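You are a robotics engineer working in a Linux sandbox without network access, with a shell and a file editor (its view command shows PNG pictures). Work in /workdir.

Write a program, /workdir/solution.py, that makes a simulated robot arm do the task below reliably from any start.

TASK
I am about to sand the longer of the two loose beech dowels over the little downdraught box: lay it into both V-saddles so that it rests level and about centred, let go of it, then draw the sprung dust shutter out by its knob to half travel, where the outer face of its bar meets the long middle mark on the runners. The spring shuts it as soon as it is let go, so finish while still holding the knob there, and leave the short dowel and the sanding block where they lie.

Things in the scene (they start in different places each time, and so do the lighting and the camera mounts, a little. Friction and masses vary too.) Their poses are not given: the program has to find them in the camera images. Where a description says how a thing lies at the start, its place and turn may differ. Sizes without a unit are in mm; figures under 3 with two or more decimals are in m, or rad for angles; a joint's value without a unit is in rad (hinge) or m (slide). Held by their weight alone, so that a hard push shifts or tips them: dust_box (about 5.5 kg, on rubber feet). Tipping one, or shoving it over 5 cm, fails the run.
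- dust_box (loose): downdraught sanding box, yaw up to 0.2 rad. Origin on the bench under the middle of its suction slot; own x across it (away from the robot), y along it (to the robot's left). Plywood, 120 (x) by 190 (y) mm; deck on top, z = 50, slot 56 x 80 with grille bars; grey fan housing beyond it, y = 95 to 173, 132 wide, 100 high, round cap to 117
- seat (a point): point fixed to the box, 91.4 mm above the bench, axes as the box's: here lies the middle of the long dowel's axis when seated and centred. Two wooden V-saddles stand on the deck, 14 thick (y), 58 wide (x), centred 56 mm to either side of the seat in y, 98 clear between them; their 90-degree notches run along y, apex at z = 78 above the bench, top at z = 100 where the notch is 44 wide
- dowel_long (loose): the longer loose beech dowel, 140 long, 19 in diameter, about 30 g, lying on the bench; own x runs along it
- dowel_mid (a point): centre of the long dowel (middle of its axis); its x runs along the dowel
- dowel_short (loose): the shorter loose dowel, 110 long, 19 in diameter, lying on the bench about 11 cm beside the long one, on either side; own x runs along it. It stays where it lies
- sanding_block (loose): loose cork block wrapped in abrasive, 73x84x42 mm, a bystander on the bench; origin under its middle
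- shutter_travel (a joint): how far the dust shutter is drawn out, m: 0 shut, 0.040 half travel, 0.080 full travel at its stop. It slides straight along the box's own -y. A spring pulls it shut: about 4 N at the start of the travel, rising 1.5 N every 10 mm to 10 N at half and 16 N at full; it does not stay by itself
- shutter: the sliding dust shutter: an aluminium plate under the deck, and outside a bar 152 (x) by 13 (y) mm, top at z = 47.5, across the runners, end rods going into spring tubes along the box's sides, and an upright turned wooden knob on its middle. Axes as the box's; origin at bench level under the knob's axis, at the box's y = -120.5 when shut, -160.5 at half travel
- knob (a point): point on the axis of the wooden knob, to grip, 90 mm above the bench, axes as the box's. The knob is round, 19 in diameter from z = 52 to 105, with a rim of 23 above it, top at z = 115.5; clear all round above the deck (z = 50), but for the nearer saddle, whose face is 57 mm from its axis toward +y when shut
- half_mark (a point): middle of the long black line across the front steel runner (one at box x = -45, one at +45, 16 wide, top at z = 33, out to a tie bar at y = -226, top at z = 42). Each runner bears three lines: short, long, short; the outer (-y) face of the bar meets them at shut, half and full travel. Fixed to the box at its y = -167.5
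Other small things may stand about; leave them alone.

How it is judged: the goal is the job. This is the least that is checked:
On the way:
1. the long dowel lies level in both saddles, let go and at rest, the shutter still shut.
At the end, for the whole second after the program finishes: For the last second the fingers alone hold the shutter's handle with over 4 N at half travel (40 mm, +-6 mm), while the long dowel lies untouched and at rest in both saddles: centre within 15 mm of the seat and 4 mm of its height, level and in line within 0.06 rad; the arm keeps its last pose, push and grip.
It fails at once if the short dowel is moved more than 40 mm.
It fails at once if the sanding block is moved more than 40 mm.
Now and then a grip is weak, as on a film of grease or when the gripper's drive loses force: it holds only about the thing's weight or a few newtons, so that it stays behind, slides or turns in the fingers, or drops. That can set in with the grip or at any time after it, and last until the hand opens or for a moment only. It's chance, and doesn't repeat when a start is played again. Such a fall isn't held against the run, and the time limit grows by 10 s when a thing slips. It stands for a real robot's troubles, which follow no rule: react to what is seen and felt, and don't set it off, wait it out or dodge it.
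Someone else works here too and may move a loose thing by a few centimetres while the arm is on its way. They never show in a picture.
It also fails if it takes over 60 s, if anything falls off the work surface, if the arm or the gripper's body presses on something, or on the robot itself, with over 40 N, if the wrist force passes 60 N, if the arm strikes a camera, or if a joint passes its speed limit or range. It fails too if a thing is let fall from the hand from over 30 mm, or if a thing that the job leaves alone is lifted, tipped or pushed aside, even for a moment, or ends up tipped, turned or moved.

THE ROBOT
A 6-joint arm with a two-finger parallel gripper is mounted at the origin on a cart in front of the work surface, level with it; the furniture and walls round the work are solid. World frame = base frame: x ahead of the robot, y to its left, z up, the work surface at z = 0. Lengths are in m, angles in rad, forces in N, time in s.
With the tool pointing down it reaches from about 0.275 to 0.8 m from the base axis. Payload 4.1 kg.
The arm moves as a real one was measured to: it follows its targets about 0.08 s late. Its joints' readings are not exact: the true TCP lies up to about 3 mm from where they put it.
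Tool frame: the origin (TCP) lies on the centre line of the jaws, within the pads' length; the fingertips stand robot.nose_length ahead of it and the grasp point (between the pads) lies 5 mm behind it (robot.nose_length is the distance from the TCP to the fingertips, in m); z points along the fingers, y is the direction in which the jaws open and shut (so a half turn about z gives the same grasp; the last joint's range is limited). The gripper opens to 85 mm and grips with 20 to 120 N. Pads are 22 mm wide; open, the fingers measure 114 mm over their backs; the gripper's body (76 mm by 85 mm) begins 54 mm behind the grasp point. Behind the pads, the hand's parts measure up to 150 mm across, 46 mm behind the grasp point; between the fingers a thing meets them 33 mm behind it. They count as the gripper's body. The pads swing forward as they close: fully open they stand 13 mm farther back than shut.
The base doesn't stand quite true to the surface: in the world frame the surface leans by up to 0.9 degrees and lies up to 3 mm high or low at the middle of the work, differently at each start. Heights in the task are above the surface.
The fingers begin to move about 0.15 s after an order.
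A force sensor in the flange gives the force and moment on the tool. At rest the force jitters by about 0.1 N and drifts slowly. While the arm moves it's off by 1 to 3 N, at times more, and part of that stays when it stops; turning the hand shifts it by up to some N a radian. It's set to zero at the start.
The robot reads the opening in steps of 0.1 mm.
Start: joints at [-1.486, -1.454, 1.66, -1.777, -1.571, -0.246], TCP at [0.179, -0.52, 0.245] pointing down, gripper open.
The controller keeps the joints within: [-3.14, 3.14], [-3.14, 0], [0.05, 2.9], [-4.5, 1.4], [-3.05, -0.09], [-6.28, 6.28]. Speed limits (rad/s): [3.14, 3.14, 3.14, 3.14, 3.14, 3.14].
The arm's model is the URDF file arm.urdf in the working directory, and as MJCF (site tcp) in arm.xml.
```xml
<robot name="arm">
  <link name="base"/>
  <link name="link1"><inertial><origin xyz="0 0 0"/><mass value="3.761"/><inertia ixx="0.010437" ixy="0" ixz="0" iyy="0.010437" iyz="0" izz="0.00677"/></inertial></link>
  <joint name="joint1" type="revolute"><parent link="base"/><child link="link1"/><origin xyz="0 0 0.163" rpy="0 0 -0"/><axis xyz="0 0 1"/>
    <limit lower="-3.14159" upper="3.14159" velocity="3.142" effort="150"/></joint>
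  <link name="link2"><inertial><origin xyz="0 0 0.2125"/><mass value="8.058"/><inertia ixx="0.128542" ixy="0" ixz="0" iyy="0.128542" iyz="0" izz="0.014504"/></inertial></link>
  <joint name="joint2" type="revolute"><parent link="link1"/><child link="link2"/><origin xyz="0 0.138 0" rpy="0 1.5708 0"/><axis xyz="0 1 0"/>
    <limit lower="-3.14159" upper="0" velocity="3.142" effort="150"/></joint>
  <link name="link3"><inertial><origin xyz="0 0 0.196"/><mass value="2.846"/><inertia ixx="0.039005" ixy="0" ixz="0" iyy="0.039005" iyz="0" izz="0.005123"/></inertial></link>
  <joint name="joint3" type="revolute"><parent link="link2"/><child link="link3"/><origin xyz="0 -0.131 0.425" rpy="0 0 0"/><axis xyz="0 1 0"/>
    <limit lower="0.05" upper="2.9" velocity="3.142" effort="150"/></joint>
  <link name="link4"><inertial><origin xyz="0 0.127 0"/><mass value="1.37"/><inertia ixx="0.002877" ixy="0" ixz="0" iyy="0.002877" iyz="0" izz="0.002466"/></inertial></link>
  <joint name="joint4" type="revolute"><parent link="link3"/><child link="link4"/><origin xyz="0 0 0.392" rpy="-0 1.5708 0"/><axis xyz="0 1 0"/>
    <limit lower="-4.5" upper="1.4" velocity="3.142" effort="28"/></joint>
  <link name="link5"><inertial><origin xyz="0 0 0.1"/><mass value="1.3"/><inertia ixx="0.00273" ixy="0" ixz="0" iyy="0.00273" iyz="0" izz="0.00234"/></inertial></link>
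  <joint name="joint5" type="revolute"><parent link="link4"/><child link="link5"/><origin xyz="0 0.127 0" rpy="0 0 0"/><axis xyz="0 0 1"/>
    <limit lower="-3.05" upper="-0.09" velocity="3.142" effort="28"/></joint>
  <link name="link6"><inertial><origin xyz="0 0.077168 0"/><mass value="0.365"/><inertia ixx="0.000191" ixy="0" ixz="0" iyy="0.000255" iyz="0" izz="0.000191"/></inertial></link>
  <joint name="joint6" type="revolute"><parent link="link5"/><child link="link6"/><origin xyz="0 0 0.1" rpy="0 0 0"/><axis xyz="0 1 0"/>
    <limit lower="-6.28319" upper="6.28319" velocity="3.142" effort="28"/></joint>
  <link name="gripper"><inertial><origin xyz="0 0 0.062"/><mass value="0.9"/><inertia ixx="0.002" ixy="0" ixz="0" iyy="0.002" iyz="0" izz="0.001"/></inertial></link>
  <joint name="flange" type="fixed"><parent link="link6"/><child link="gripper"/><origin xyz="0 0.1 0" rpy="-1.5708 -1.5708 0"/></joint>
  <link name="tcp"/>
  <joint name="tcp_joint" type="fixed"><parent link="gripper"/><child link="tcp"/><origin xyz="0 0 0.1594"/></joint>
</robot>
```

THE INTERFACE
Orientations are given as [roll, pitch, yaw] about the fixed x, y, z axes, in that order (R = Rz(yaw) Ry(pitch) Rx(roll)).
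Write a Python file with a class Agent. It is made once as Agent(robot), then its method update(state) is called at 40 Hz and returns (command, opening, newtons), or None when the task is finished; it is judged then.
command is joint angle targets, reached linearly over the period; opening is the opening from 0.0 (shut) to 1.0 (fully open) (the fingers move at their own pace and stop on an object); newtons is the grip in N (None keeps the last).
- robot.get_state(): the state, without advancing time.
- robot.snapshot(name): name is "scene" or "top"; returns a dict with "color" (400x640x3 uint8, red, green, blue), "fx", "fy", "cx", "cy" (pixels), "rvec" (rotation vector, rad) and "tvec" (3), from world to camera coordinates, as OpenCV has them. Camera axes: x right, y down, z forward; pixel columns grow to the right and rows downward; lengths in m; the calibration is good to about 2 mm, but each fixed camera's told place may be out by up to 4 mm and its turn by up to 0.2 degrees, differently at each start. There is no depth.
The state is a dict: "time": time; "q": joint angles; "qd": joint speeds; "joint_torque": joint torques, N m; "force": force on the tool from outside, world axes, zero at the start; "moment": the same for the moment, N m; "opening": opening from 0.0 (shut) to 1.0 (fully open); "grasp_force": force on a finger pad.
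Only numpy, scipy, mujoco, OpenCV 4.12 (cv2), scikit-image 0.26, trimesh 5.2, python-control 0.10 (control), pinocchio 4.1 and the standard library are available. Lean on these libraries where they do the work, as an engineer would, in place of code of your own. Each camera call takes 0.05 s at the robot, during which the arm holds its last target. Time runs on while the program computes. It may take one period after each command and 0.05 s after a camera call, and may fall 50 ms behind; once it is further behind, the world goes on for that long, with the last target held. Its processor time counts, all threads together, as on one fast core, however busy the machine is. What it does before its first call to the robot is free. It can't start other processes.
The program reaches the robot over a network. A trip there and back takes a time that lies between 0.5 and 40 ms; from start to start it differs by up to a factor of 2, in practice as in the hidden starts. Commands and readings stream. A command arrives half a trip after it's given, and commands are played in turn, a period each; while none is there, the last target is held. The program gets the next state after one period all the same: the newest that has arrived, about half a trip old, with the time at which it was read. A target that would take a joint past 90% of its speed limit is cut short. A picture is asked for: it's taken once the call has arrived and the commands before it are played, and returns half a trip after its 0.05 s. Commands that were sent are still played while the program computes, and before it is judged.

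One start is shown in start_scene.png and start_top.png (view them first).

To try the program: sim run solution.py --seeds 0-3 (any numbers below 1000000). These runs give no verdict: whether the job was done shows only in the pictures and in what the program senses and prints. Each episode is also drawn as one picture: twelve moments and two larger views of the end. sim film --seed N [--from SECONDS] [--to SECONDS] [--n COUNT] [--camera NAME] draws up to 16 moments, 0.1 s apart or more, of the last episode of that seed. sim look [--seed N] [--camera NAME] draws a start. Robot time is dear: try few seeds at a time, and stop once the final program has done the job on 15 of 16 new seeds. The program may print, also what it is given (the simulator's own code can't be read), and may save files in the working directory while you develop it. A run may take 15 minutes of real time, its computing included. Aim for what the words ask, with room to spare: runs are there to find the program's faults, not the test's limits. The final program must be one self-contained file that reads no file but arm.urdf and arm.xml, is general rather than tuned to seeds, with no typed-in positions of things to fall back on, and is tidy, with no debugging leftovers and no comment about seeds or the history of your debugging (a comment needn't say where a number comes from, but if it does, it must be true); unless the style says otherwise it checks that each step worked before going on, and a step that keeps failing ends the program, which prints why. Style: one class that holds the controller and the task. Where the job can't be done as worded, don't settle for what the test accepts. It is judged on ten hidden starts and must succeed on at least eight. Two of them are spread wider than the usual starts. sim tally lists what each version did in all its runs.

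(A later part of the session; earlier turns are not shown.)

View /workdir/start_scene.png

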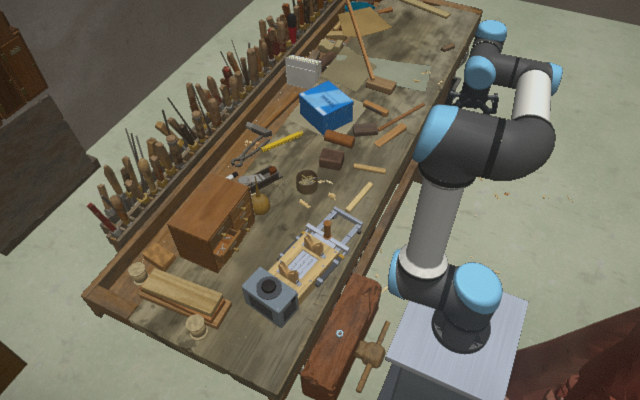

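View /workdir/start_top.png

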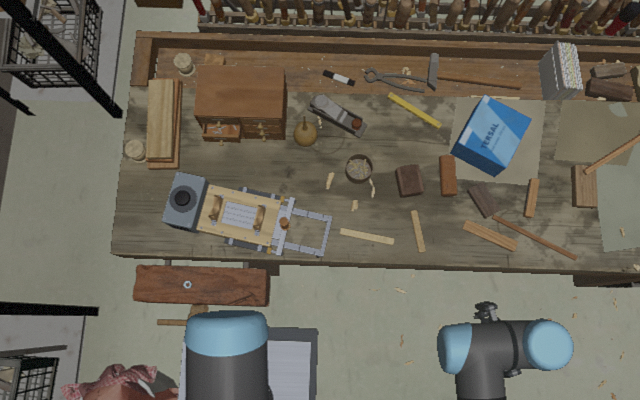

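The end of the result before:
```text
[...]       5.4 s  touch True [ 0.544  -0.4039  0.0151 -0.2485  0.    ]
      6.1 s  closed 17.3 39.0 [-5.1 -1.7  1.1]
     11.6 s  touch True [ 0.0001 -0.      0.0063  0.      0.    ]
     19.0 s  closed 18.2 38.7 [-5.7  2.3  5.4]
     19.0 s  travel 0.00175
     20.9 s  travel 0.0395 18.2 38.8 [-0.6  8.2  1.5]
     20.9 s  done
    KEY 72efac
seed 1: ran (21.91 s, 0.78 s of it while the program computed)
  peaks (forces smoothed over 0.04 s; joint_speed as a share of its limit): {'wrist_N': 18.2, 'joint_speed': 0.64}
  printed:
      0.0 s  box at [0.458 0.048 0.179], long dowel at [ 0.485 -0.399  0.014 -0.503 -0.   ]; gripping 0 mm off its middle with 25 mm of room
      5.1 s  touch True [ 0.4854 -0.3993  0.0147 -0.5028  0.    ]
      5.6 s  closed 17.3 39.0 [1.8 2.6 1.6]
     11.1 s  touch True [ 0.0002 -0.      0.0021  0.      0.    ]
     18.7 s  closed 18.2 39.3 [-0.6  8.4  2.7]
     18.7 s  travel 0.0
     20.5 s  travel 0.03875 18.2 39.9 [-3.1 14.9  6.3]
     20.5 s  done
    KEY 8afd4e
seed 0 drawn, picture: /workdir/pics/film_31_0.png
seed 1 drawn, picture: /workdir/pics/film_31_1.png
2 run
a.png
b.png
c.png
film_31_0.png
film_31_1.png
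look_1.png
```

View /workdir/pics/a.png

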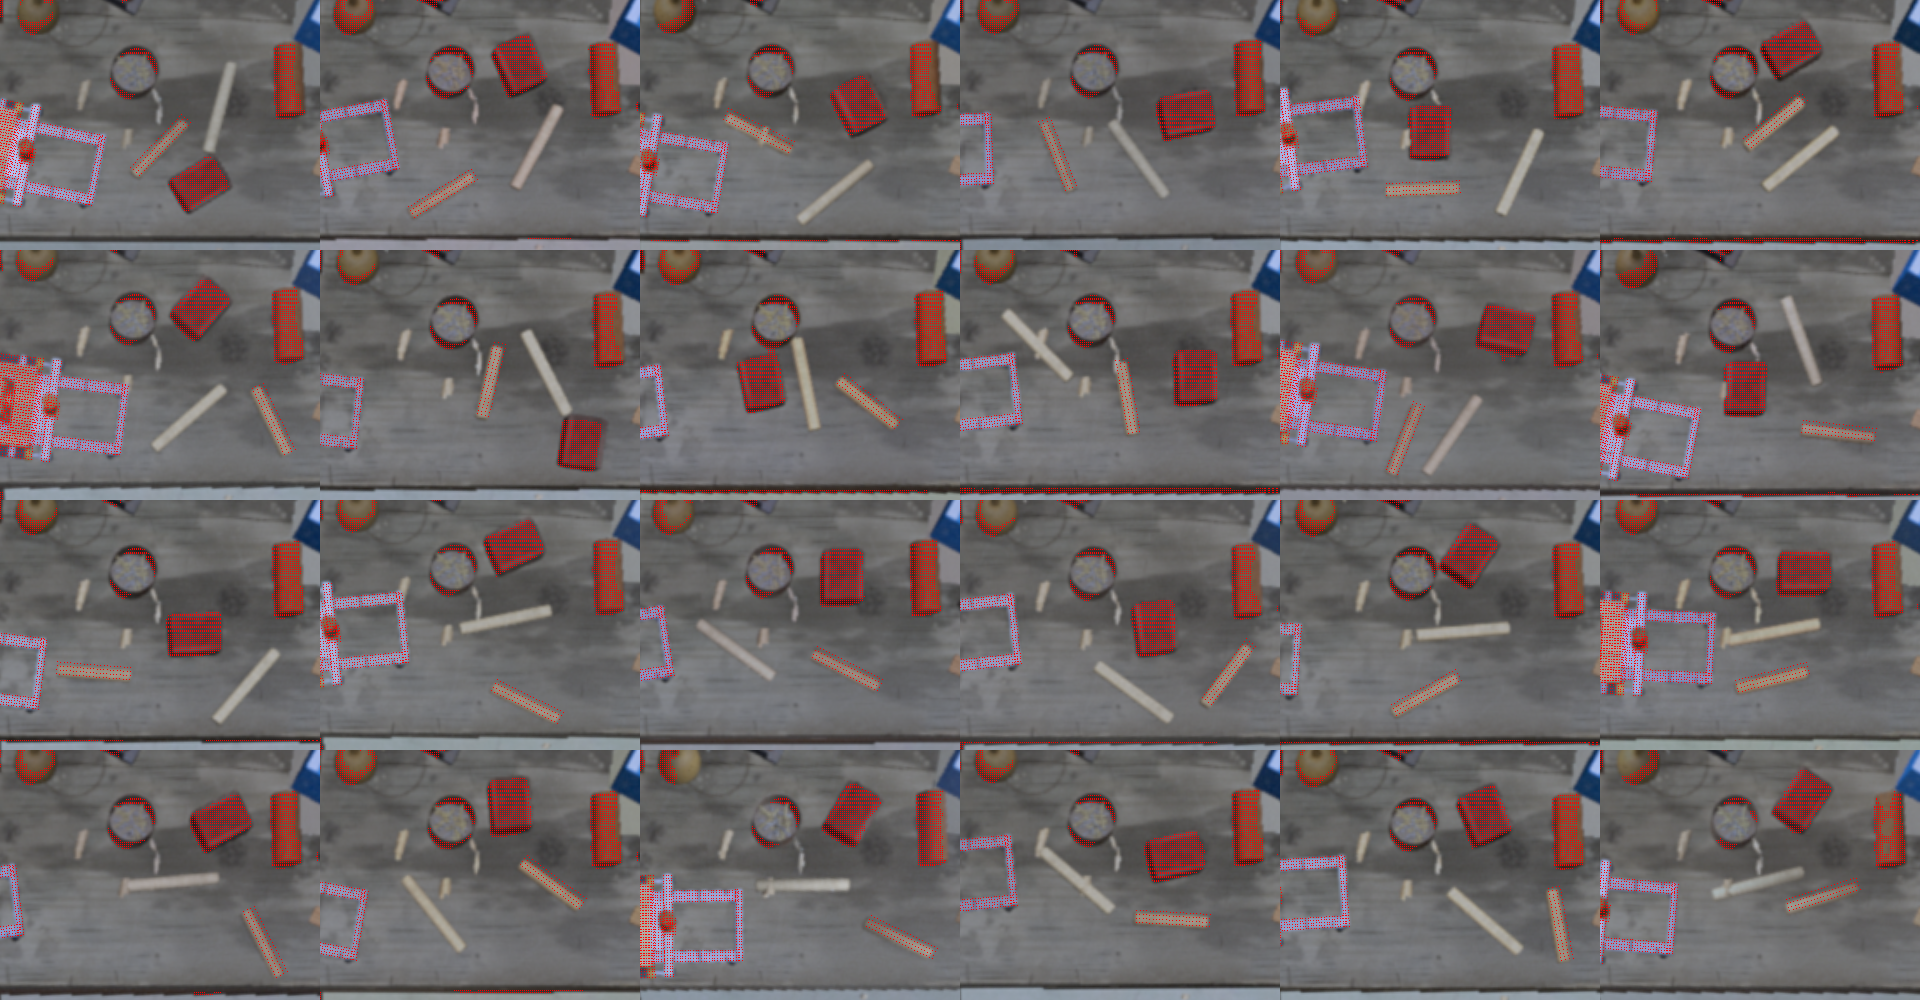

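```bash
cd /workdir; cat > show.py <<'E'
from common import *
import sys
r=pickle.load(open(f'data/r{sys.argv[1]}.pkl','rb'));ims=[]
for k,s in enumerate(r['shots']):
    p=s['pose'][:3].copy();p[2]=min(p[2],.06)
    if p[0]<.3:p=np.array([.47,-.02,.05])
    h=P(s['shot'])@np.r_[p,1];u,v=(h[:2]/h[2]).astype(int)
    im=cv2.resize(cv2.getRectSubPix(s['shot']['color'],(130,130),(float(u),float(v))),None,fx=3,fy=3,interpolation=cv2.INTER_CUBIC)
    cv2.putText(im,f"{k} {s['t']:.1f} {s['fn']}",(5,18),0,.6,(255,255,0),2);ims.append(im)
save('a',mos(ims,5))
L=r['log'];W=1900;im=np.full((700,W,3),255,np.uint8);X=(L[:,0]/L[-1,0]*W)
for t in range(int(L[-1,0])+1): x=int(t/L[-1,0]*W);cv2.line(im,(x,0),(x,700),(225,)*3);cv2.putText(im,str(t),(x,695),0,.4,0)
for f in range(-20,21,5): cv2.line(im,(0,220-f*10),(W,220-f*10),(200,)*3)
for c,o,k,col in((9,220,10,(255,0,0)),(10,220,10,(0,160,0)),(11,220,10,(0,0,255)),(15,680,2.5,(0,0,0)),(16,680,2.5,(255,0,255)),(8,680,1000,(0,180,180))):
    cv2.polylines(im,[np.int32(np.c_[X,o-k*L[:,c]])],False,col)
save('b',im)
E
python3 show.py 0
```

View /workdir/pics/film_31_0.png

View /workdir/pics/a.png

View /workdir/pics/b.png

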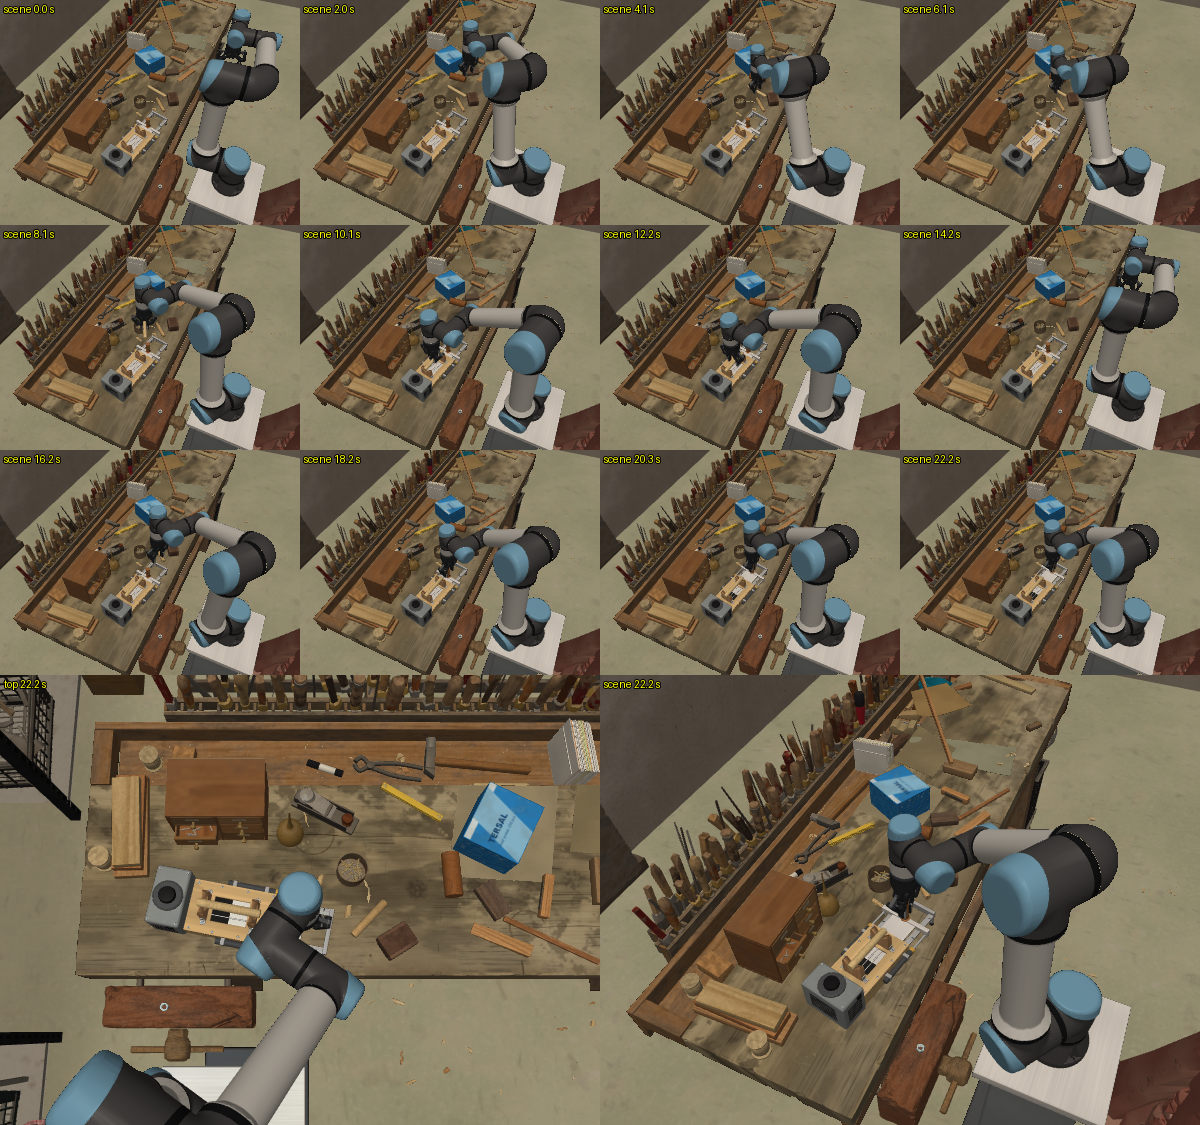

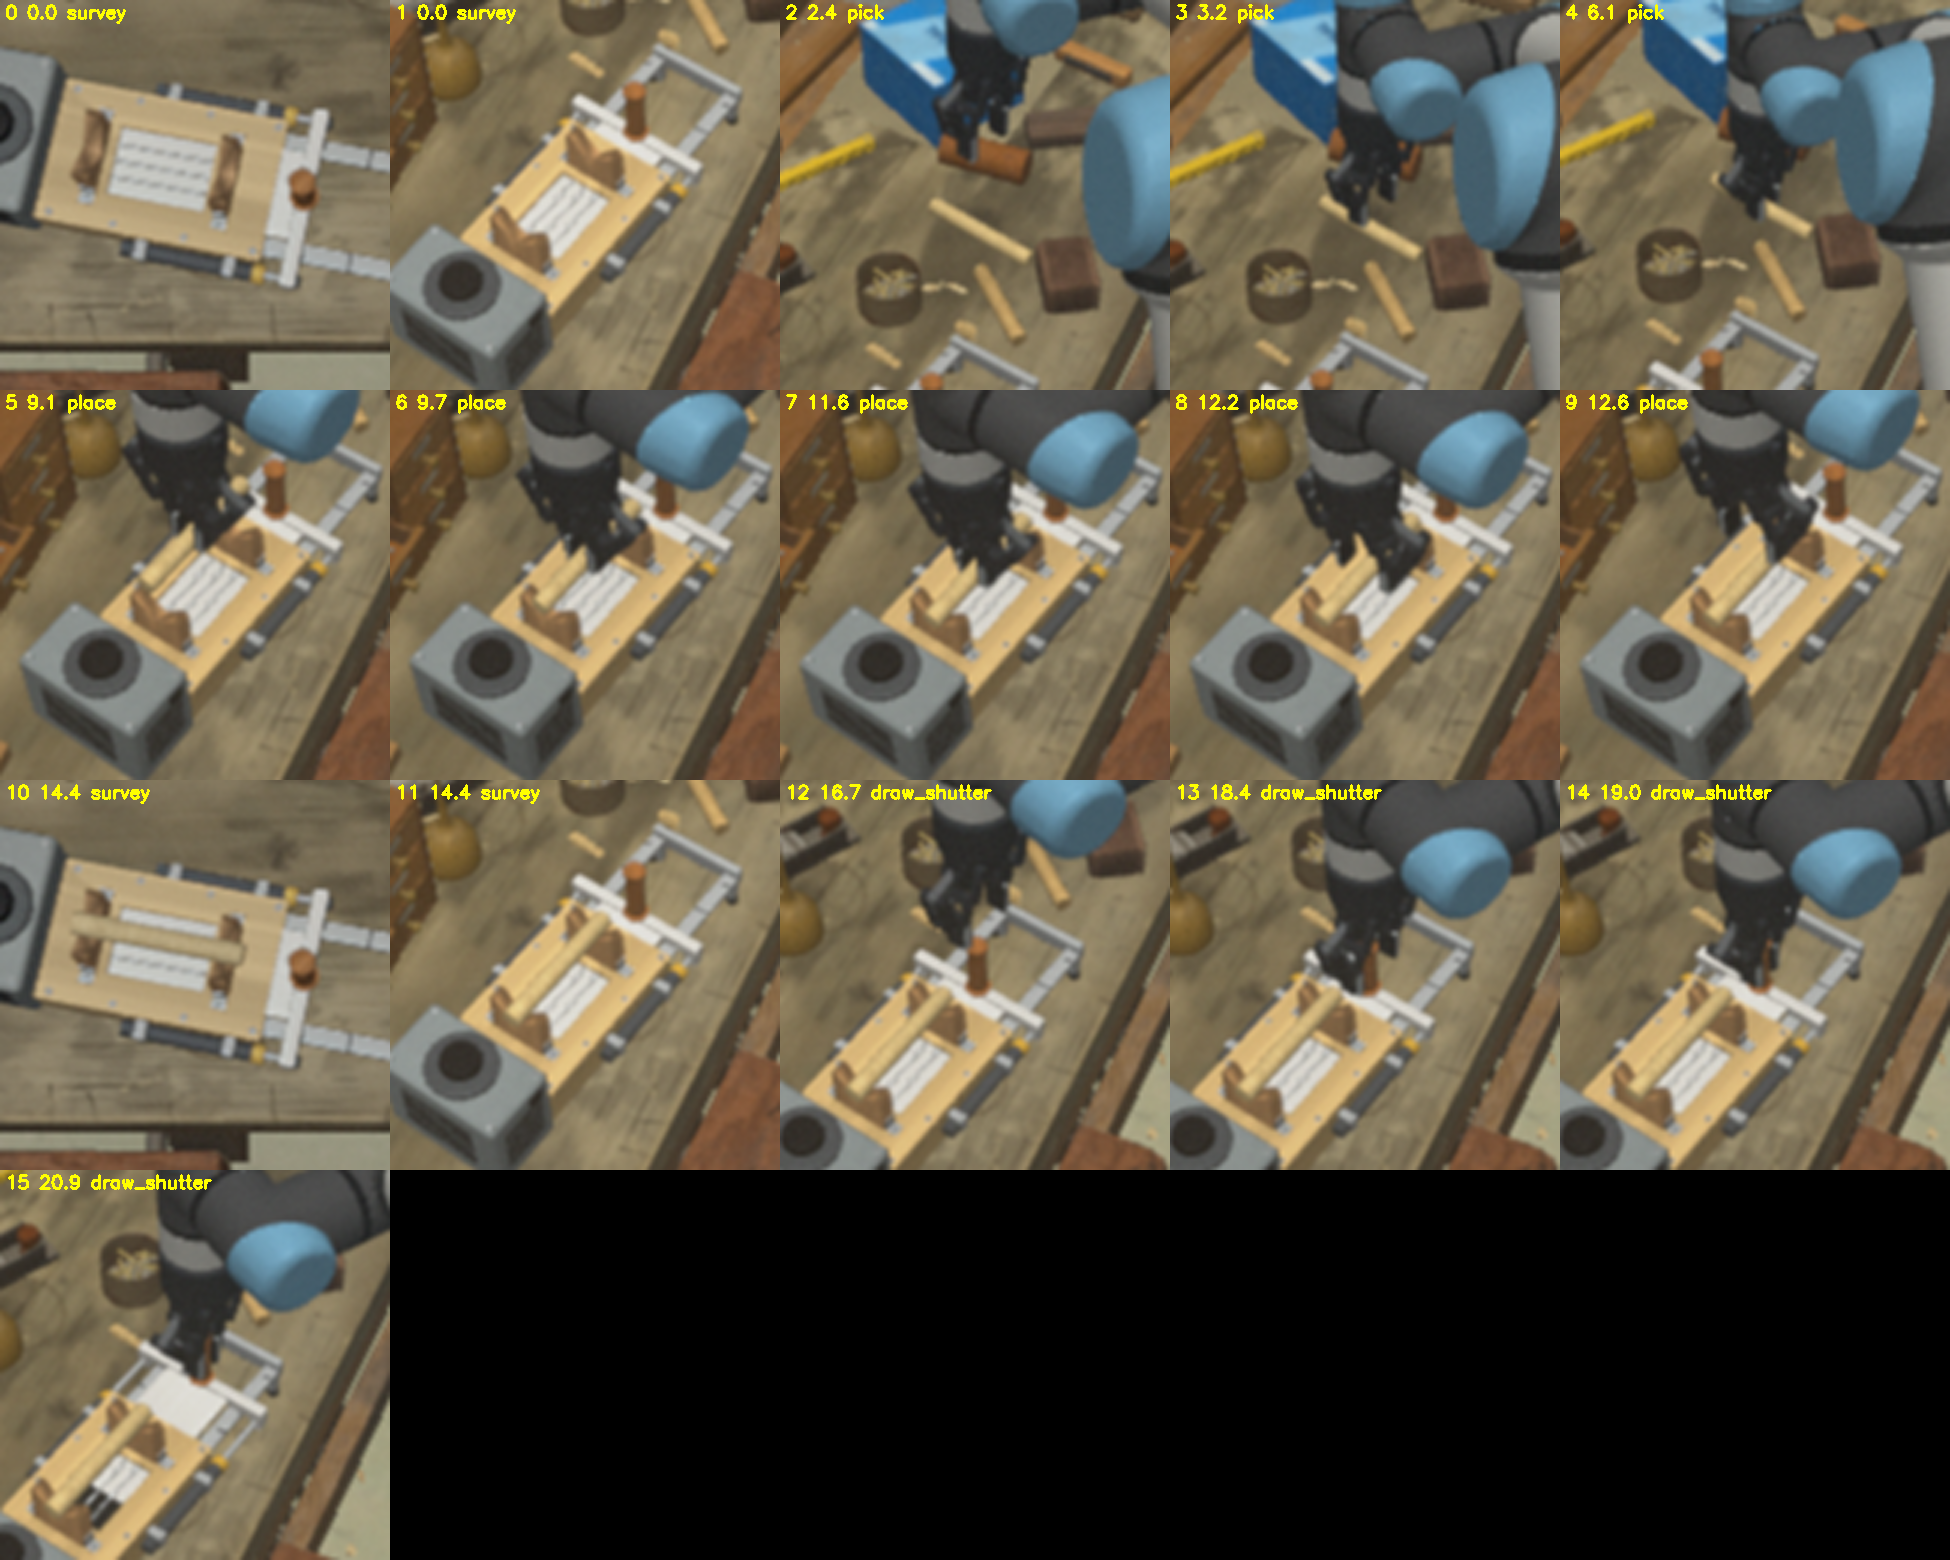

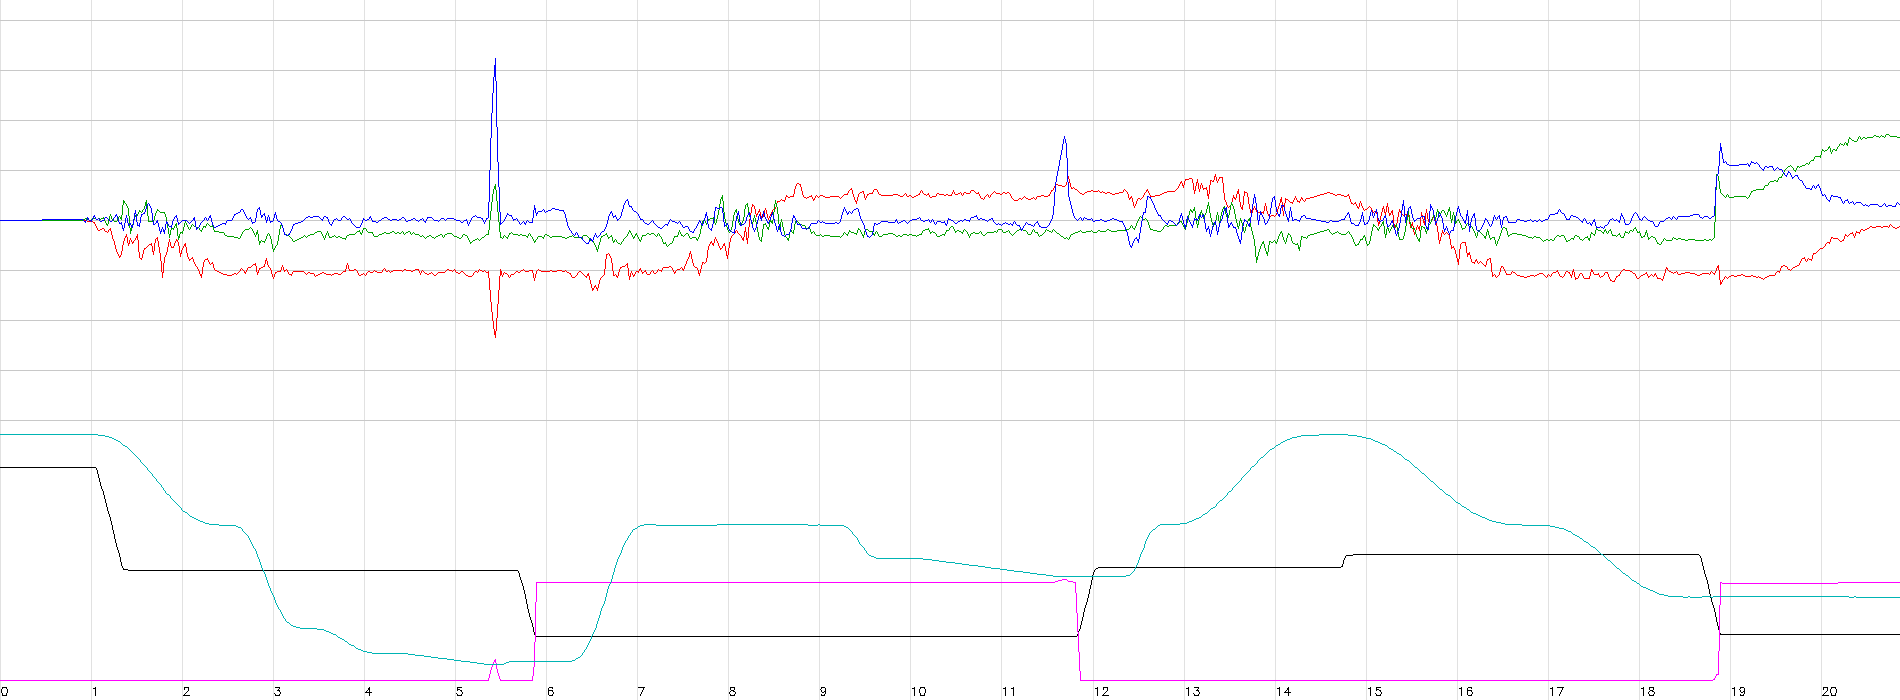

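```bash
cd /workdir; python3 - <<'E'
s=open('solution.py').read()
def between(s,a,b,new):
    i=s.index(a);j=s.index(b,i);return s[:i]+new+s[j:]
s=between(s,'    def task(self):','    # ------------------------------------------------------------------ controller','''    def task(self):
        """Look, then do what is still to be done. A step returns None, or what went wrong."""
        troubles = []
        for _ in range(2 * ATTEMPTS):
            views = yield from self.survey()
            if self.seated(views):
                trouble = yield from self.draw_shutter()
                if not trouble:
                    self.say("done")
                    return
            else:
                trouble = (yield from self.pick(views)) or (yield from self.place())
            if trouble:
                self.say(trouble)
                troubles.append(trouble)
                if troubles.count(trouble) == ATTEMPTS:
                    raise RuntimeError(f"{trouble}, {ATTEMPTS} times over")
        raise RuntimeError("too many attempts, for the reasons above")

    def survey(self):
        """Get out of the cameras' way, take both pictures and locate the box."""
        if self.box is not None:
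            yield from self.rise()
            yield from self.move(np.r_[self.park[:3], self.pose[3], 0])
        views = [self.look(name) for name in CAMERAS]
        self.locate_box(views)
        return views

    def pick(self, views):
        """Grip the long dowel, wherever it lies, and lift it."""
        dowel, short = self.dowels_on_bench(views)
        on_bench = dowel is not None
        if not on_bench:
            dowel = self.fallen_dowel(views)
        if dowel is None:
            yield from self.wait(0.5)
            return "the long dowel can't be made out in the pictures"
        dowel = self.facing(dowel, self.seat()[3])
        obstacles = self.obstacles(views, short)
        offset, self.gap, room = self.choose_grip(dowel, obstacles, on_bench)
        self.say(f"box at {self.box.round(3)}, long dowel at {dowel.round(3)}; "
                 f"grip {offset / MM:.0f} mm off its middle, {room / MM:.0f} mm of room")
        if room < -3 * MM:
            yield from self.wait(0.5)
            return "there is no room for the fingers beside the long dowel"
        self.spare_place = self.free_place(dowel if on_bench else short, obstacles)

        nose, back = self.robot.nose_length, -self.tool_axes(dowel)[:, 2]
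        tips_at_axis = self.moved(dowel, offset * self.axis(dowel) + nose * back + self.bias)
        if on_bench:
            tips_at_axis[2] = RADIUS + nose
        above = self.moved(tips_at_axis, 0.04 * back)
        for pose, speed in ((np.r_[above[:2], max(above[2], CARRY_Z), above[3:]], 0.7), (above, 0.25)):
            yield from self.move(pose, speed)
            if any(self.disturbed(before, self.look(before["name"]), dowel) for before in views):
                return "something has been moved"
        yield from self.move(self.moved(tips_at_axis, 3 * MM * back), 0.08)
        depth = 0.023 if on_bench else 0.014
        if (yield from self.touch(-back, 3 * MM + depth, 3.5)):
            yield from self.move(self.moved(self.pose, 3 * MM * back))   # the pads swing forward as they close
            depth = RADIUS - MM
        self.in_hand = np.array([-offset, 0, nose - depth])
        self.grip = FIRM
        yield from self.set_fingers(0.0)
        if not self.holding() or self.grip_weak():
            yield from self.set_fingers(RELEASE_GAP)
            return "the fingers didn't get a firm hold of the dowel"
        yield from self.rise()
        if not self.holding():
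            return "the dowel stayed behind"
        if abs(offset) > MAX_OFF_CENTRE:
            yield from self.lay_down(self.spare_place)
            return "the dowel had to be moved to where its middle can be gripped"
        return None

    def place(self):
        """Carry the dowel to the box, sight both again, and lay it into the saddles."""
        # Beyond the seat the scene camera sees the dowel against the bench, not the pale deck.
        beyond = self.moved(self.hand_for(self.seat()), 0.04 * self.turn(self.box[2])[:, 0])
        yield from self.move(np.r_[beyond[:2], CARRY_Z, beyond[3:]], 0.45)
        yield from self.wait(0.15)
        if not self.holding():
            return "the dowel dropped on the way"
        view = self.look("scene")
        self.track_box(view)
        slide, aside, pitch = self.sight_in_hand(view)
        self.say(f"held dowel seen {slide / MM:.1f} mm along, {aside / MM:.1f} mm aside, tilted {pitch:.2f}")
        self.in_hand[0] += slide
        if abs(pitch) < 0.1:
            pitch = 0.0
            self.bias = -aside * self.tool_axes(self.pose)[:, 1]
        if abs(self.in_hand[0]) > MAX_OFF_CENTRE + 6 * MM:
            yield from self.lay_down(self.spare_place, pitch)
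            return "the dowel slid in the fingers"
        return (yield from self.lay_down(self.seat(), pitch))

    def lay_down(self, dowel, tilt=0.0):
        """Lower the held dowel to a pose until it rests, let go and rise.

        The grip is eased first, so that a tilted dowel turns level on what it is laid on.
        """
        target = self.hand_for(dowel)
        height = min(0.018 + abs(np.sin(tilt)) * LONG / 2, CARRY_Z - target[2])
        yield from self.move(np.r_[target[:2], CARRY_Z, target[3:]], 0.45)
        yield from self.move(self.moved(target, height * UP), 0.2)
        self.grip = LIGHT
        yield from self.touch(-UP, height + 0.012, 7.0)
        if not self.holding():
            yield from self.set_fingers(RELEASE_GAP)
            return "the dowel dropped while being lowered"
        if self.pose[2] - target[2] > 0.025:
            raise RuntimeError("the dowel is stopped too high up to be let go")
        yield from self.set_fingers(RELEASE_GAP)
        return None

    def draw_shutter(self):
        """Grip the knob, with the jaws shutting along the travel, and draw it to the middle mark."""
        def at_knob(z):
            # A little outward, so that closing opens the shutter rather than shoves the box.
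            return np.r_[self.on_box((0, KNOB_Y - 3 * MM, z)) + self.bias, self.box[2], 0]

        def slipping():
            return not self.holding() or self.grip_weak()

        self.gap, self.grip = 0.058, FIRM
        yield from self.move(at_knob(CARRY_Z))
        view = self.look("scene")
        if self.track_box(view):
            yield from self.move(at_knob(CARRY_Z))
        shut = self.bar_position(view)
        yield from self.move(at_knob(KNOB_TOP + 0.008), 0.15)
        yield from self.set_fingers(0.042)   # narrow enough to pass the dowel's end
        start = at_knob(KNOB_Z - GRASP_DEPTH)
        yield from self.move(start, 0.1)
        zero = yield from self.force_at_rest()
        yield from self.set_fingers(0.0)

        outward = -self.turn(self.box[2])[:, 1]
        trouble = "the shutter doesn't follow the hand"
        for _ in range(ATTEMPTS + 1):
            view = self.look("scene")
            travel = self.bar_position(view) - shut
            drawn = (self.pose - start)[:3] @ outward
            there = abs(travel - HALF_TRAVEL) < 1.5 * MM
            if there and not self.seated([view], slack=4 * MM):
                trouble = "the dowel has left its seat"
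                break
            pull = (zero - (yield from self.force_at_rest())) @ outward
            self.say(f"shutter seen at {travel / MM:.1f} mm, hand drawn {drawn / MM:.1f} mm, pull {pull:.1f} N")
            if slipping():
                trouble = "the grip on the knob gave way"
                break
            if abs(travel - drawn) > 0.014:
                break
            if there and pull > 5.0:
                return None
            yield from self.move(self.moved(self.pose, (HALF_TRAVEL - travel) * outward), 0.06, slipping)
            yield from self.wait(0.2)

        if self.state["opening"] * FULL_GAP > RADIUS:   # the knob is still between the fingers: ease it back
            yield from self.move(start, 0.06)
            yield from self.set_fingers(0.042)
        return trouble

''')
s=s.replace('''    def touch(self, direction, distance):
        """Creep along until something pushes back, and stop''','''    def touch(self, direction, distance, force):
        """Creep along until something pushes back with the force, and stop''').replace("@ direction > 3.5","@ direction > force").replace("at that place; False","there; False")
s=s.replace('''        return 0.014 < self.state["opening"] * 0.085 < 0.026
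''','''        """Whether something as thick as the dowel or the knob is between the fingers."""
        return 0.013 < self.state["opening"] * FULL_GAP < 0.026

    def grip_weak(self):
        return self.state["grasp_force"] < 0.4 * self.grip
''').replace("self.gap / 0.085","self.gap / FULL_GAP").replace("0.085, 40.0","FULL_GAP, FIRM")
s=s.replace("KNOB_Y, KNOB_Z = -0.1205, 0.088","KNOB_Y, KNOB_Z, KNOB_TOP = -0.1205, 0.090, 0.1155")
s=s.replace("GRASP_DEPTH = ","FULL_GAP, RELEASE_GAP = 0.085, 0.038\nFIRM, LIGHT = 50.0, 22.0  # grip forces\nGRASP_DEPTH = ").replace("MAX_OFF_CENTRE = 0.025","MAX_OFF_CENTRE = 0.026")
s=s.replace("self.empty = {}                 # pictures of the scene without the long dowel","self.first_image = {}")
s=s.replace("        self.box = None\n","        self.box = None\n        self.spare_place = None         # free place on the bench, for changing the grip on the dowel\n")
s=s.replace("# where the arm finds the box less where it is seen","# where the arm finds a thing less where the cameras see it")
s=s.replace('''(0, 0), 0.6)
        return view''','''(0, 0), 0.6)
        self.first_image.setdefault(name, view["image"])
        return view''')
s=s.replace('''    def sample(self, view, points):
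        return cv2.remap(view["image"], self''','''    def sample(self, view, points, image=None):
        image = view["image"] if image is None else image
        return cv2.remap(image, self''')
s=s.replace('''            bar += line((side * 25, -114), (side * 74, -114), 47.5, (0, 1), blue)''','''            bar += line((side * 54, -114), (side * 74, -114), 47.5, (0, 1), blue)''')
s=between(s,'    def shutter_travel','        box, _ = self.fit_box(view, self.box)','''    def track_box(self, view):
        """Follow the box in one picture, in which the arm may hide part of it; True if it has moved."""
        box, score = max(self.fit_box(view, self.box), self.find_box(view), key=lambda fit: fit[1])
        moved = score > 0.3 and (np.abs(box - self.box) > (2.5 * MM, 2.5 * MM, 0.02)).any()
        if moved:
            self.say(f"the box has been moved to {box.round(3)}")
            self.box = box
        return moved

    def bar_position(self, view):
        """How far the shutter's bar is seen to stand out along the runners."""
''')
s=between(s,'    def dowel_score','        spine = ','''    def dowel_score(self, views, dowel, length=LONG, new=False):
        """How well a dowel's outline parts beech colour from its surroundings, up to 1.

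        With `new`, the dowel must also differ from what the first picture showed in its place.
        """
        axis, total = self.axis(dowel), 0.0
        half = np.linspace(3 * MM, length / 2 - 3 * MM, 12)
''')
s=between(s,'            colours = self.sample(view, dowel','            tips = min','''            points = dowel[:3] + np.r_[spine, rim - out, out - rim, rim + out, -rim - out]
            colours = self.sample(view, points)
            wooden = self.beech(colours[:24])
            if wooden.sum() < 4:
                continue
            unlike = self.colour_distance(colours[24:], np.median(colours[:24][wooden > 0.1], axis=0))
            if new:
                first = self.sample(view, points, self.first_image[view["name"]])
                change = np.minimum(self.colour_distance(colours, first) / 0.12, 1)
                wooden *= np.minimum(1.5 * change[:24], 1)
                unlike -= 0.2 * change[24:]
            inside, outside = unlike.reshape(2, 2, 28)
            weight = [np.r_[row, np.full(4, row[-2])] for row in (wooden, wooden[::-1])]
            edge = np.tanh((outside - inside) / 0.2) * weight
''')
s=s.replace("total += self.beech(own) * (0.5 * edge[:, :24].mean() + 0.3 * edge[:, 24:].mean() + 0.1 * tips)","total += 0.5 * edge[:, :24].mean() + 0.3 * edge[:, 24:].mean() + 0.1 * tips")
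s=s.replace("        half = np.linspace(3 * MM, length / 2 - 3 * MM, 12)\n        spine = np.r_[-half[::-1], half][:, None] * axis","        spine = np.linspace(-1, 1, 24)[:, None] * (length / 2 - 3 * MM) * axis")
s=s.replace('''length=LONG, level=True):
        def score(dowel):
            return self.dowel_score(views, dowel, length)''','''length=LONG, on_bench=True):
        def score(dowel):
            return self.dowel_score(views, dowel, length, new=not on_bench)''').replace("if level else steps","if on_bench else steps")
s=s.replace('"""The long and the short dowel, each None unless it is seen lying on the bench."""','"""The long dowel (None unless it is seen lying on the bench) and the short one."""').replace("(long if score > 0.7 else None)","(long if score > 0.72 and long[2] < 0.034 else None)")
s=s.replace('''    def obstacles(self''','''    def fallen_dowel(self, views):
        """The long dowel at any height and tilt, as after a fall onto the box, or None."""
        top, cell = views[0], 3 * MM
        change = self.colour_distance(top["image"], self.first_image["top"])
        plan = self.plan(top, np.minimum(change, 0.12) * self.beech(top["image"]), RADIUS, cell)
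        fits = [self.fit_dowel(views, self.seat(), on_bench=False)]
        for stripe in self.ridges(plan, cell, 3):
            # Raise both ends of the stripe along the top camera's rays until the other camera agrees.
            ends = [stripe[:3] + side * LONG / 2 * self.axis(stripe) for side in (-1, 1)]
            guesses = []
            for rises in np.mgrid[0:0.111:0.01, 0:0.111:0.01].reshape(2, -1).T:
                a, b = [end + (top["eye"] - end) * rise / top["eye"][2] for end, rise in zip(ends, rises)]
                x, y, z = self.unit(b - a)
                guesses.append(np.r_[(a + b) / 2, np.arctan2(y, x), np.arcsin(z)])
            guesses.sort(key=lambda guess: self.dowel_score(views[1:], guess, new=True))
            fits += [self.fit_dowel(views, guess, on_bench=False) for guess in guesses[-2:]]
        dowel, score = max(fits, key=lambda fit: fit[1])
        is_long = score > 0.5 and score > self.fit_dowel(views, dowel, SHORT, on_bench=False)[1] - 0.05
        return dowel if is_long else None

    def seated(self, views, slack=0.0):
        """Whether the long dowel is seen to lie level and centred in both saddles."""
        seat = self.seat()
        if len(views) > 1:
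            dowel, score = self.fit_dowel(views, seat, on_bench=False)
        else:   # one picture tells neither height nor tilt
            dowel, score = self.climb(lambda pose: self.dowel_score(views, pose, new=True),
                                      seat, np.diag([3 * MM, 3 * MM, 0, 0.03, 0])[[0, 1, 3]])
        if score < 0.4:
            return False
        error = np.r_[(dowel - seat)[:3] @ self.turn(self.box[2]), (dowel - seat)[3:]]
        self.say(f"dowel seen {(error[:3] / MM).round(1)} mm and {error[3:].round(3)} rad from its seat")
        return (np.abs(error) < (5 * MM + slack, 7 * MM + slack, 8 * MM, 0.06, 0.08)).all()

    def sight_in_hand(self, view):
        """How far along, aside and tilted the held dowel is seen from where it should be."""
        tool = self.tool_axes(self.pose)

        def score(error):
            slide, aside, pitch = error
            gripped = np.r_[self.pose[:3] + tool @ (0, aside, self.in_hand[2]), self.pose[3], pitch]
            dowel = self.moved(gripped, (self.in_hand[0] + slide) * self.axis(gripped))
            return self.dowel_score([view], dowel, new=True) - abs(slide) - 0.05 * abs(pitch)

        guess = max(((0, aside * MM, pitch) for aside in range(-8, 9, 4) for pitch in np.linspace(-0.8, 0.8, 17)),
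                    key=score)
        guess = max(((slide * MM, *guess[1:]) for slide in range(-45, 46, 3)), key=score)
        error, best = self.climb(score, np.array(guess), np.diag([3 * MM, 2 * MM, 0.05]))
        return error if best > 0.2 and abs(error[1]) < 0.012 else np.zeros(3)

    def disturbed(self, before, after, dowel):
        """Whether anything but the arm, which is black, grey and blue, has changed around the dowel."""
        centre = self.project(before, dowel[None, :3])[0].round()
        old, new = [view["image"][max(int(centre[1]) - 45, 0):int(centre[1]) + 45,
                                  max(int(centre[0]) - 45, 0):int(centre[0]) + 45] for view in (before, after)]
        changed = self.colour_distance(old, new) > 0.3
        arm = changed & ((new[..., 0] < 0.92 * new[..., 2]) | (new[..., 0] < 0.5))
        other = changed & ~cv2.dilate(arm.astype(np.uint8), np.ones((7, 7), np.uint8)).astype(bool)
        self.dbg=cv2.erode(other.astype(np.uint8), np.ones((2, 2), np.uint8)).sum()
        return self.dbg > 12

    def obstacles(self''')
s=s.replace('''        return max(options)[1:]
''','''        return max(options)[1:]

    def free_place(self, near, obstacles):
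        """A dowel pose on the bench, in line with the box, with room to grip the dowel's middle."""
        obstacles = obstacles[::3]
        options = []
        for x, y, yaw in np.mgrid[-0.06:0.061:0.02, -0.14:0.141:0.02, -2.4:-0.3:0.4].reshape(3, -1).T:
            pose = np.array([self.box[0] + x, near[1] + y, RADIUS, yaw, 0])
            along, across, _ = np.abs((obstacles - pose[:3]) @ self.turn(yaw)).T
            room = min(np.maximum(along - LONG / 2, across - 0.035).min(), np.maximum(along - 0.014, across - 0.05).min())
            options.append((min(room, 0.015) - 0.05 * np.linalg.norm((pose - near)[:2]), pose))
        return max(options, key=lambda option: option[0])[1]
''')
s=s.replace('''    def forward(self''','''    def seat(self):
        """Pose of the dowel when it lies centred in the saddles."""
        return np.r_[self.on_box((0, 0, SEAT_Z)), self.box[2] - np.pi / 2, 0]

    def hand_for(self, dowel):
        """The hand pose that brings the held dowel to a pose."""
        return self.moved(dowel, self.bias - self.tool_axes(dowel) @ self.in_hand)

    def forward(self''')
open('solution.py','w').write(s)
E
cat > t2.py <<'E'
from common import *
import solution as S,time,sys
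for i in sys.argv[1:]:
    r=pickle.load(open(f'data/r{i}.pkl','rb'));sh=r['shots'];f=Fake({});a=S.Agent(f)
    def V(k): f.d[sh[k]['name']]=sh[k]['shot'];a.pose=sh[k]['pose'];a.in_hand=sh[k]['in_hand'];return a.look(sh[k]['name'])
    vs=[V(0),V(1)];a.locate_box(vs);l,s=a.dowels_on_bench(vs);print(a.seated(vs),a.bar_position(vs[1]),a.bar_position(vs[0]))
    t=time.time();print(a.free_place(l,a.obstacles(vs,s)),time.time()-t)
    for k in(2,3,4,5,11):print('dist',k,a.disturbed(vs[1],V(k),l),a.dbg)
    for k in(5,6):v=V(k);print(a.track_box(v),a.fit_box(v,a.box)[1],a.sight_in_hand(v))
    vs=[V(10),V(11)];a.locate_box(vs);print(a.seated(vs),a.fit_dowel(vs,a.seat(),on_bench=False),a.dowels_on_bench(vs));t=time.time();print(a.fallen_dowel(vs),time.time()-t)
    for k in(12,13,14,15):v=V(k);print(a.track_box(v),a.fit_box(v,a.box)[0]-a.box,a.bar_position(v),a.seated([v]))
E
python3 t2.py 0 1; cat > t1.py <<'E'
from common import *
import solution as S,time
for i in range(24):
    a=S.Agent(Fake(load(i)));t=time.time();vs=[a.look(n) for n in S.CAMERAS];a.locate_box(vs);l,s=a.dowels_on_bench(vs)
    ob=a.obstacles(vs,s);g=a.choose_grip(l,ob,True);print(i,l.round(3),s.round(3),'%.2f %.2f %.2f'%(a.dowel_score(vs,l),a.dowel_score(vs,s,.11),a.fit_dowel(vs,s)[1]),np.round(g,3),a.free_place(l,ob).round(2),a.bar_position(vs[1]),round(time.time()-t,2))
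E
python3 t1.py
```

```text
False -0.00125 -0.00075
[ 0.44939459 -0.48383997  0.0095     -2.4         0.        ] 0.04355216026306152
dist 2 False 0
dist 3 False 0
dist 4 False 0
dist 5 False 4
dist 11 True 147
False 0.5757858883473236 [-0.00120159  0.00869398  0.12902155]
False 0.49389720679168325 [ 0.00384683  0.00308701 -0.07459945]
  0.0 s  dowel seen [ 0.8 -6.5 -1.4] mm and [-0.018  0.007] rad from its seat
True (array([ 4.88995521e-01,  1.72232374e-03,  8.99645897e-02, -1.78579415e+00,
        6.60345077e-03]), np.float64(0.8078944683074951)) (None, array([ 0.48247351, -0.31116131,  0.01294307,  2.36943344,  0.        ]))
[0.48839735 0.00836917 0.09647901 1.41311622 0.14782656] 0.7957558631896973
  0.0 s  dowel seen [ 2.6 -2.3  0. ] mm and [0.037 0.   ] rad from its seat
False [ 1.20643166e-05  1.72437027e-04 -1.62055291e-03] -0.00075 True
  0.0 s  dowel seen [ 2.2 -1.6  0. ] mm and [0.042 0.   ] rad from its seat
False [-0.00015328  0.00014877 -0.00110248] -0.00175 True
  0.0 s  dowel seen [ 2.3 -2.5  0. ] mm and [0.041 0.   ] rad from its seat
False [-2.78758138e-05 -7.23861333e-05 -2.37563999e-03] 0.001 True
  0.0 s  dowel seen [ 1.9 -2.   0. ] mm and [0.053 0.   ] rad from its seat
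False [-2.41513807e-04 -4.88926714e-05 -4.71496107e-03] 0.03875 True
False -0.001 -0.0015
[ 0.47814152 -0.39937157  0.0095     -2.          0.        ] 0.050253868103027344
dist 2 False 0
dist 3 False 0
dist 4 False 1
dist 5 True 14
dist 11 True 157
False 0.4299249862367072 [ 0.00359875  0.00028004 -0.02518649]
False 0.3885128544368141 [ 3.91839591e-05  1.22267844e-03 -1.22429010e-01]
  0.0 s  dowel seen [ 3.7  2.3 -0.2] mm and [-0.003 -0.062] rad from its seat
True (array([ 0.46137078,  0.05062784,  0.09115575, -1.39433297, -0.06201039]), np.float64(0.8616169691085815)) (None, array([ 0.4103784 , -0.25407951,  0.00698676,  2.12021872,  0.        ]))
[ 0.46137078  0.05062784  0.09115575 -1.39433297 -0.06201039] 0.7935101985931396
  0.0 s  dowel seen [3.4 0.9 0. ] mm and [0.008 0.   ] rad from its seat
False [0. 0. 0.] -0.001 True
  0.0 s  dowel seen [ 3.3 -3.3  0. ] mm and [0.008 0.   ] rad from its seat
False [1.05993786e-04 8.95216061e-05 1.77176230e-03] -0.00125 True
  0.0 s  dowel seen [3.4 1.5 0. ] mm and [0.007 0.   ] rad from its seat
False [1.75898521e-04 3.15783760e-05 3.79778459e-03] -0.0005 True
  0.0 s  dowel seen [3.1 1.3 0. ] mm and [0.015 0.   ] rad from its seat
False [ 0.00018151 -0.00021716 -0.0010409 ] 0.038 True
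0 [ 0.544 -0.404  0.007  2.893  0.   ] [ 0.483 -0.311  0.013  2.372  0.   ] 0.97 0.86 0.50 [0.    0.044 0.019] [ 0.45 -0.48  0.01 -2.4   0.  ] -0.00125 0.95
1 [ 0.485 -0.399  0.014  2.636  0.   ] [ 0.411 -0.253  0.008  2.126  0.   ] 0.93 0.78 0.50 [0.    0.044 0.025] [ 0.48 -0.4   0.01 -2.    0.  ] -0.001 0.98
2 [ 0.417 -0.365  0.003  2.26   0.   ] [ 0.504 -0.248  0.012  1.092  0.   ] 0.90 0.80 0.47 [0.    0.044 0.022] [ 0.41 -0.37  0.01 -1.6   0.  ] -0.0022500000000000003 0.98
3 [ 0.465 -0.341  0.014  0.627  0.   ] [ 0.469 -0.216  0.016  0.374  0.   ] 0.93 0.79 0.56 [-0.03   0.044  0.009] [ 0.45 -0.32  0.01 -2.4   0.  ] -0.0005 0.94
4 [ 0.446 -0.431  0.024  2.705  0.   ] [ 0.419 -0.285  0.012  1.6    0.   ] 0.94 0.79 0.51 [0.    0.044 0.041] [ 0.46 -0.43  0.01 -2.4   0.  ] 0.0005 0.99
5 [ 0.468 -0.373  0.018  2.264  0.   ] [ 0.521 -0.334  0.017  2.265  0.   ] 0.90 0.91 0.56 [0.    0.044 0.021] [ 0.46 -0.39  0.01 -1.2   0.  ] -0.001 0.98
6 [ 0.453 -0.356  0.017  2.275  0.   ] [ 0.447 -0.481  0.014  0.45   0.   ] 0.91 0.96 0.53 [0.    0.044 0.038] [ 0.45 -0.36  0.01 -2.4   0.  ] 0.0 0.97
7 [ 0.52  -0.413  0.008  0.484  0.   ] [ 0.506 -0.327  0.01   2.908  0.   ] 0.99 0.96 0.53 [0.    0.044 0.013] [ 0.52 -0.41  0.01 -0.4   0.  ] -0.00075 0.9
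8 [ 0.503 -0.32   0.018  0.21   0.   ] [ 0.472 -0.414  0.018  0.911  0.   ] 0.98 0.97 0.53 [-0.05   0.044  0.01 ] [ 0.41 -0.34  0.01 -1.6   0.  ] -0.00025 0.94
9 [ 0.562 -0.186  0.015  0.801  0.   ] [ 0.481 -0.322  0.015  0.167  0.   ] 0.97 0.93 0.64 [0.05  0.044 0.01 ] [ 0.47 -0.23  0.01 -0.4   0.  ] -0.0005 0.96
10 [ 0.426 -0.331  0.014  2.538  0.   ] [ 0.418 -0.258  0.014  2.765  0.   ] 0.87 0.79 0.48 [0.    0.044 0.015] [ 0.44 -0.35  0.01 -0.4   0.  ] -0.00075 0.96
11 [ 0.569 -0.374  0.016  0.353  0.   ] [ 0.43  -0.429  0.013  1.463  0.   ] 0.98 0.85 0.49 [0.    0.044 0.016] [ 0.51 -0.39  0.01 -1.6   0.  ] -0.001 0.94
12 [ 0.425 -0.441  0.023  2.428  0.   ] [ 0.444 -0.211  0.02   1.49   0.   ] 0.96 0.90 0.51 [0.    0.044 0.016] [ 0.41 -0.44  0.01 -1.6   0.  ] 0.0 1.01
13 [ 0.526 -0.352  0.014  1.778  0.   ] [ 0.398 -0.381  0.015  1.114  0.   ] 0.93 0.89 0.50 [0.    0.044 0.012] [ 0.51 -0.35  0.01 -2.    0.  ] -0.00075 0.94
14 [ 0.478 -0.215  0.017  0.937  0.   ] [ 0.447 -0.382  0.017  1.108  0.   ] 0.90 0.87 0.50 [0.    0.044 0.031] [ 0.47 -0.21  0.01 -2.4   0.  ] -0.00025 0.94
15 [ 0.415 -0.334  0.009  0.937  0.   ] [ 0.442 -0.474  0.01   2.493  0.   ] 0.94 0.85 0.54 [-0.015  0.044  0.009] [ 0.42 -0.27  0.01 -2.    0.  ] -0.00175 0.96
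16 [ 0.507 -0.348  0.018  1.654  0.   ] [ 0.411 -0.289  0.017  2.067  0.   ] 0.93 0.85 0.52 [0.    0.044 0.01 ] [ 0.49 -0.37  0.01 -1.6   0.  ] -0.00075 0.99
17 [ 0.509 -0.336  0.009  1.766  0.   ] [ 0.434 -0.329  0.011  1.802  0.   ] 0.91 0.84 0.54 [0.015 0.044 0.01 ] [ 0.45 -0.46  0.01 -2.4   0.  ] -0.001 0.98
18 [ 0.509 -0.332  0.011  1.657  0.   ] [ 0.412 -0.468  0.013  0.467  0.   ] 0.90 0.91 0.51 [0.    0.044 0.018] [ 0.49 -0.33  0.01 -2.4   0.  ] -0.00075 0.97
19 [ 0.457 -0.242  0.014  0.669  0.   ] [ 0.502 -0.419  0.014  0.937  0.   ] 0.93 0.98 0.54 [0.    0.044 0.042] [ 0.46 -0.24  0.01 -2.4   0.  ] -0.00075 0.93
20 [ 0.499 -0.318  0.02   1.555  0.   ] [ 0.419 -0.465  0.017  1.114  0.   ] 0.82 0.64 0.46 [0.    0.044 0.022] [ 0.49 -0.32  0.01 -1.6   0.  ] 0.001 0.96
21 [ 0.507 -0.249  0.017  0.855  0.   ] [ 0.447 -0.389  0.021  1.515  0.   ] 0.89 0.91 0.53 [-0.005  0.044  0.01 ] [ 0.48 -0.25  0.01 -2.    0.  ] 0.00075 0.98
22 [ 0.447 -0.38   0.017  0.865  0.   ] [ 0.441 -0.49   0.016  0.186  0.   ] 0.97 0.96 0.53 [0.    0.044 0.045] [ 0.45 -0.38  0.01 -2.4   0.  ] 0.0 0.93
23 [ 0.506 -0.308  0.012  1.842  0.   ] [ 0.483 -0.405  0.011  1.871  0.   ] 0.89 0.86 0.50 [0.    0.044 0.008] [ 0.49 -0.29  0.01 -0.8   0.  ] 0.0 0.9
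```

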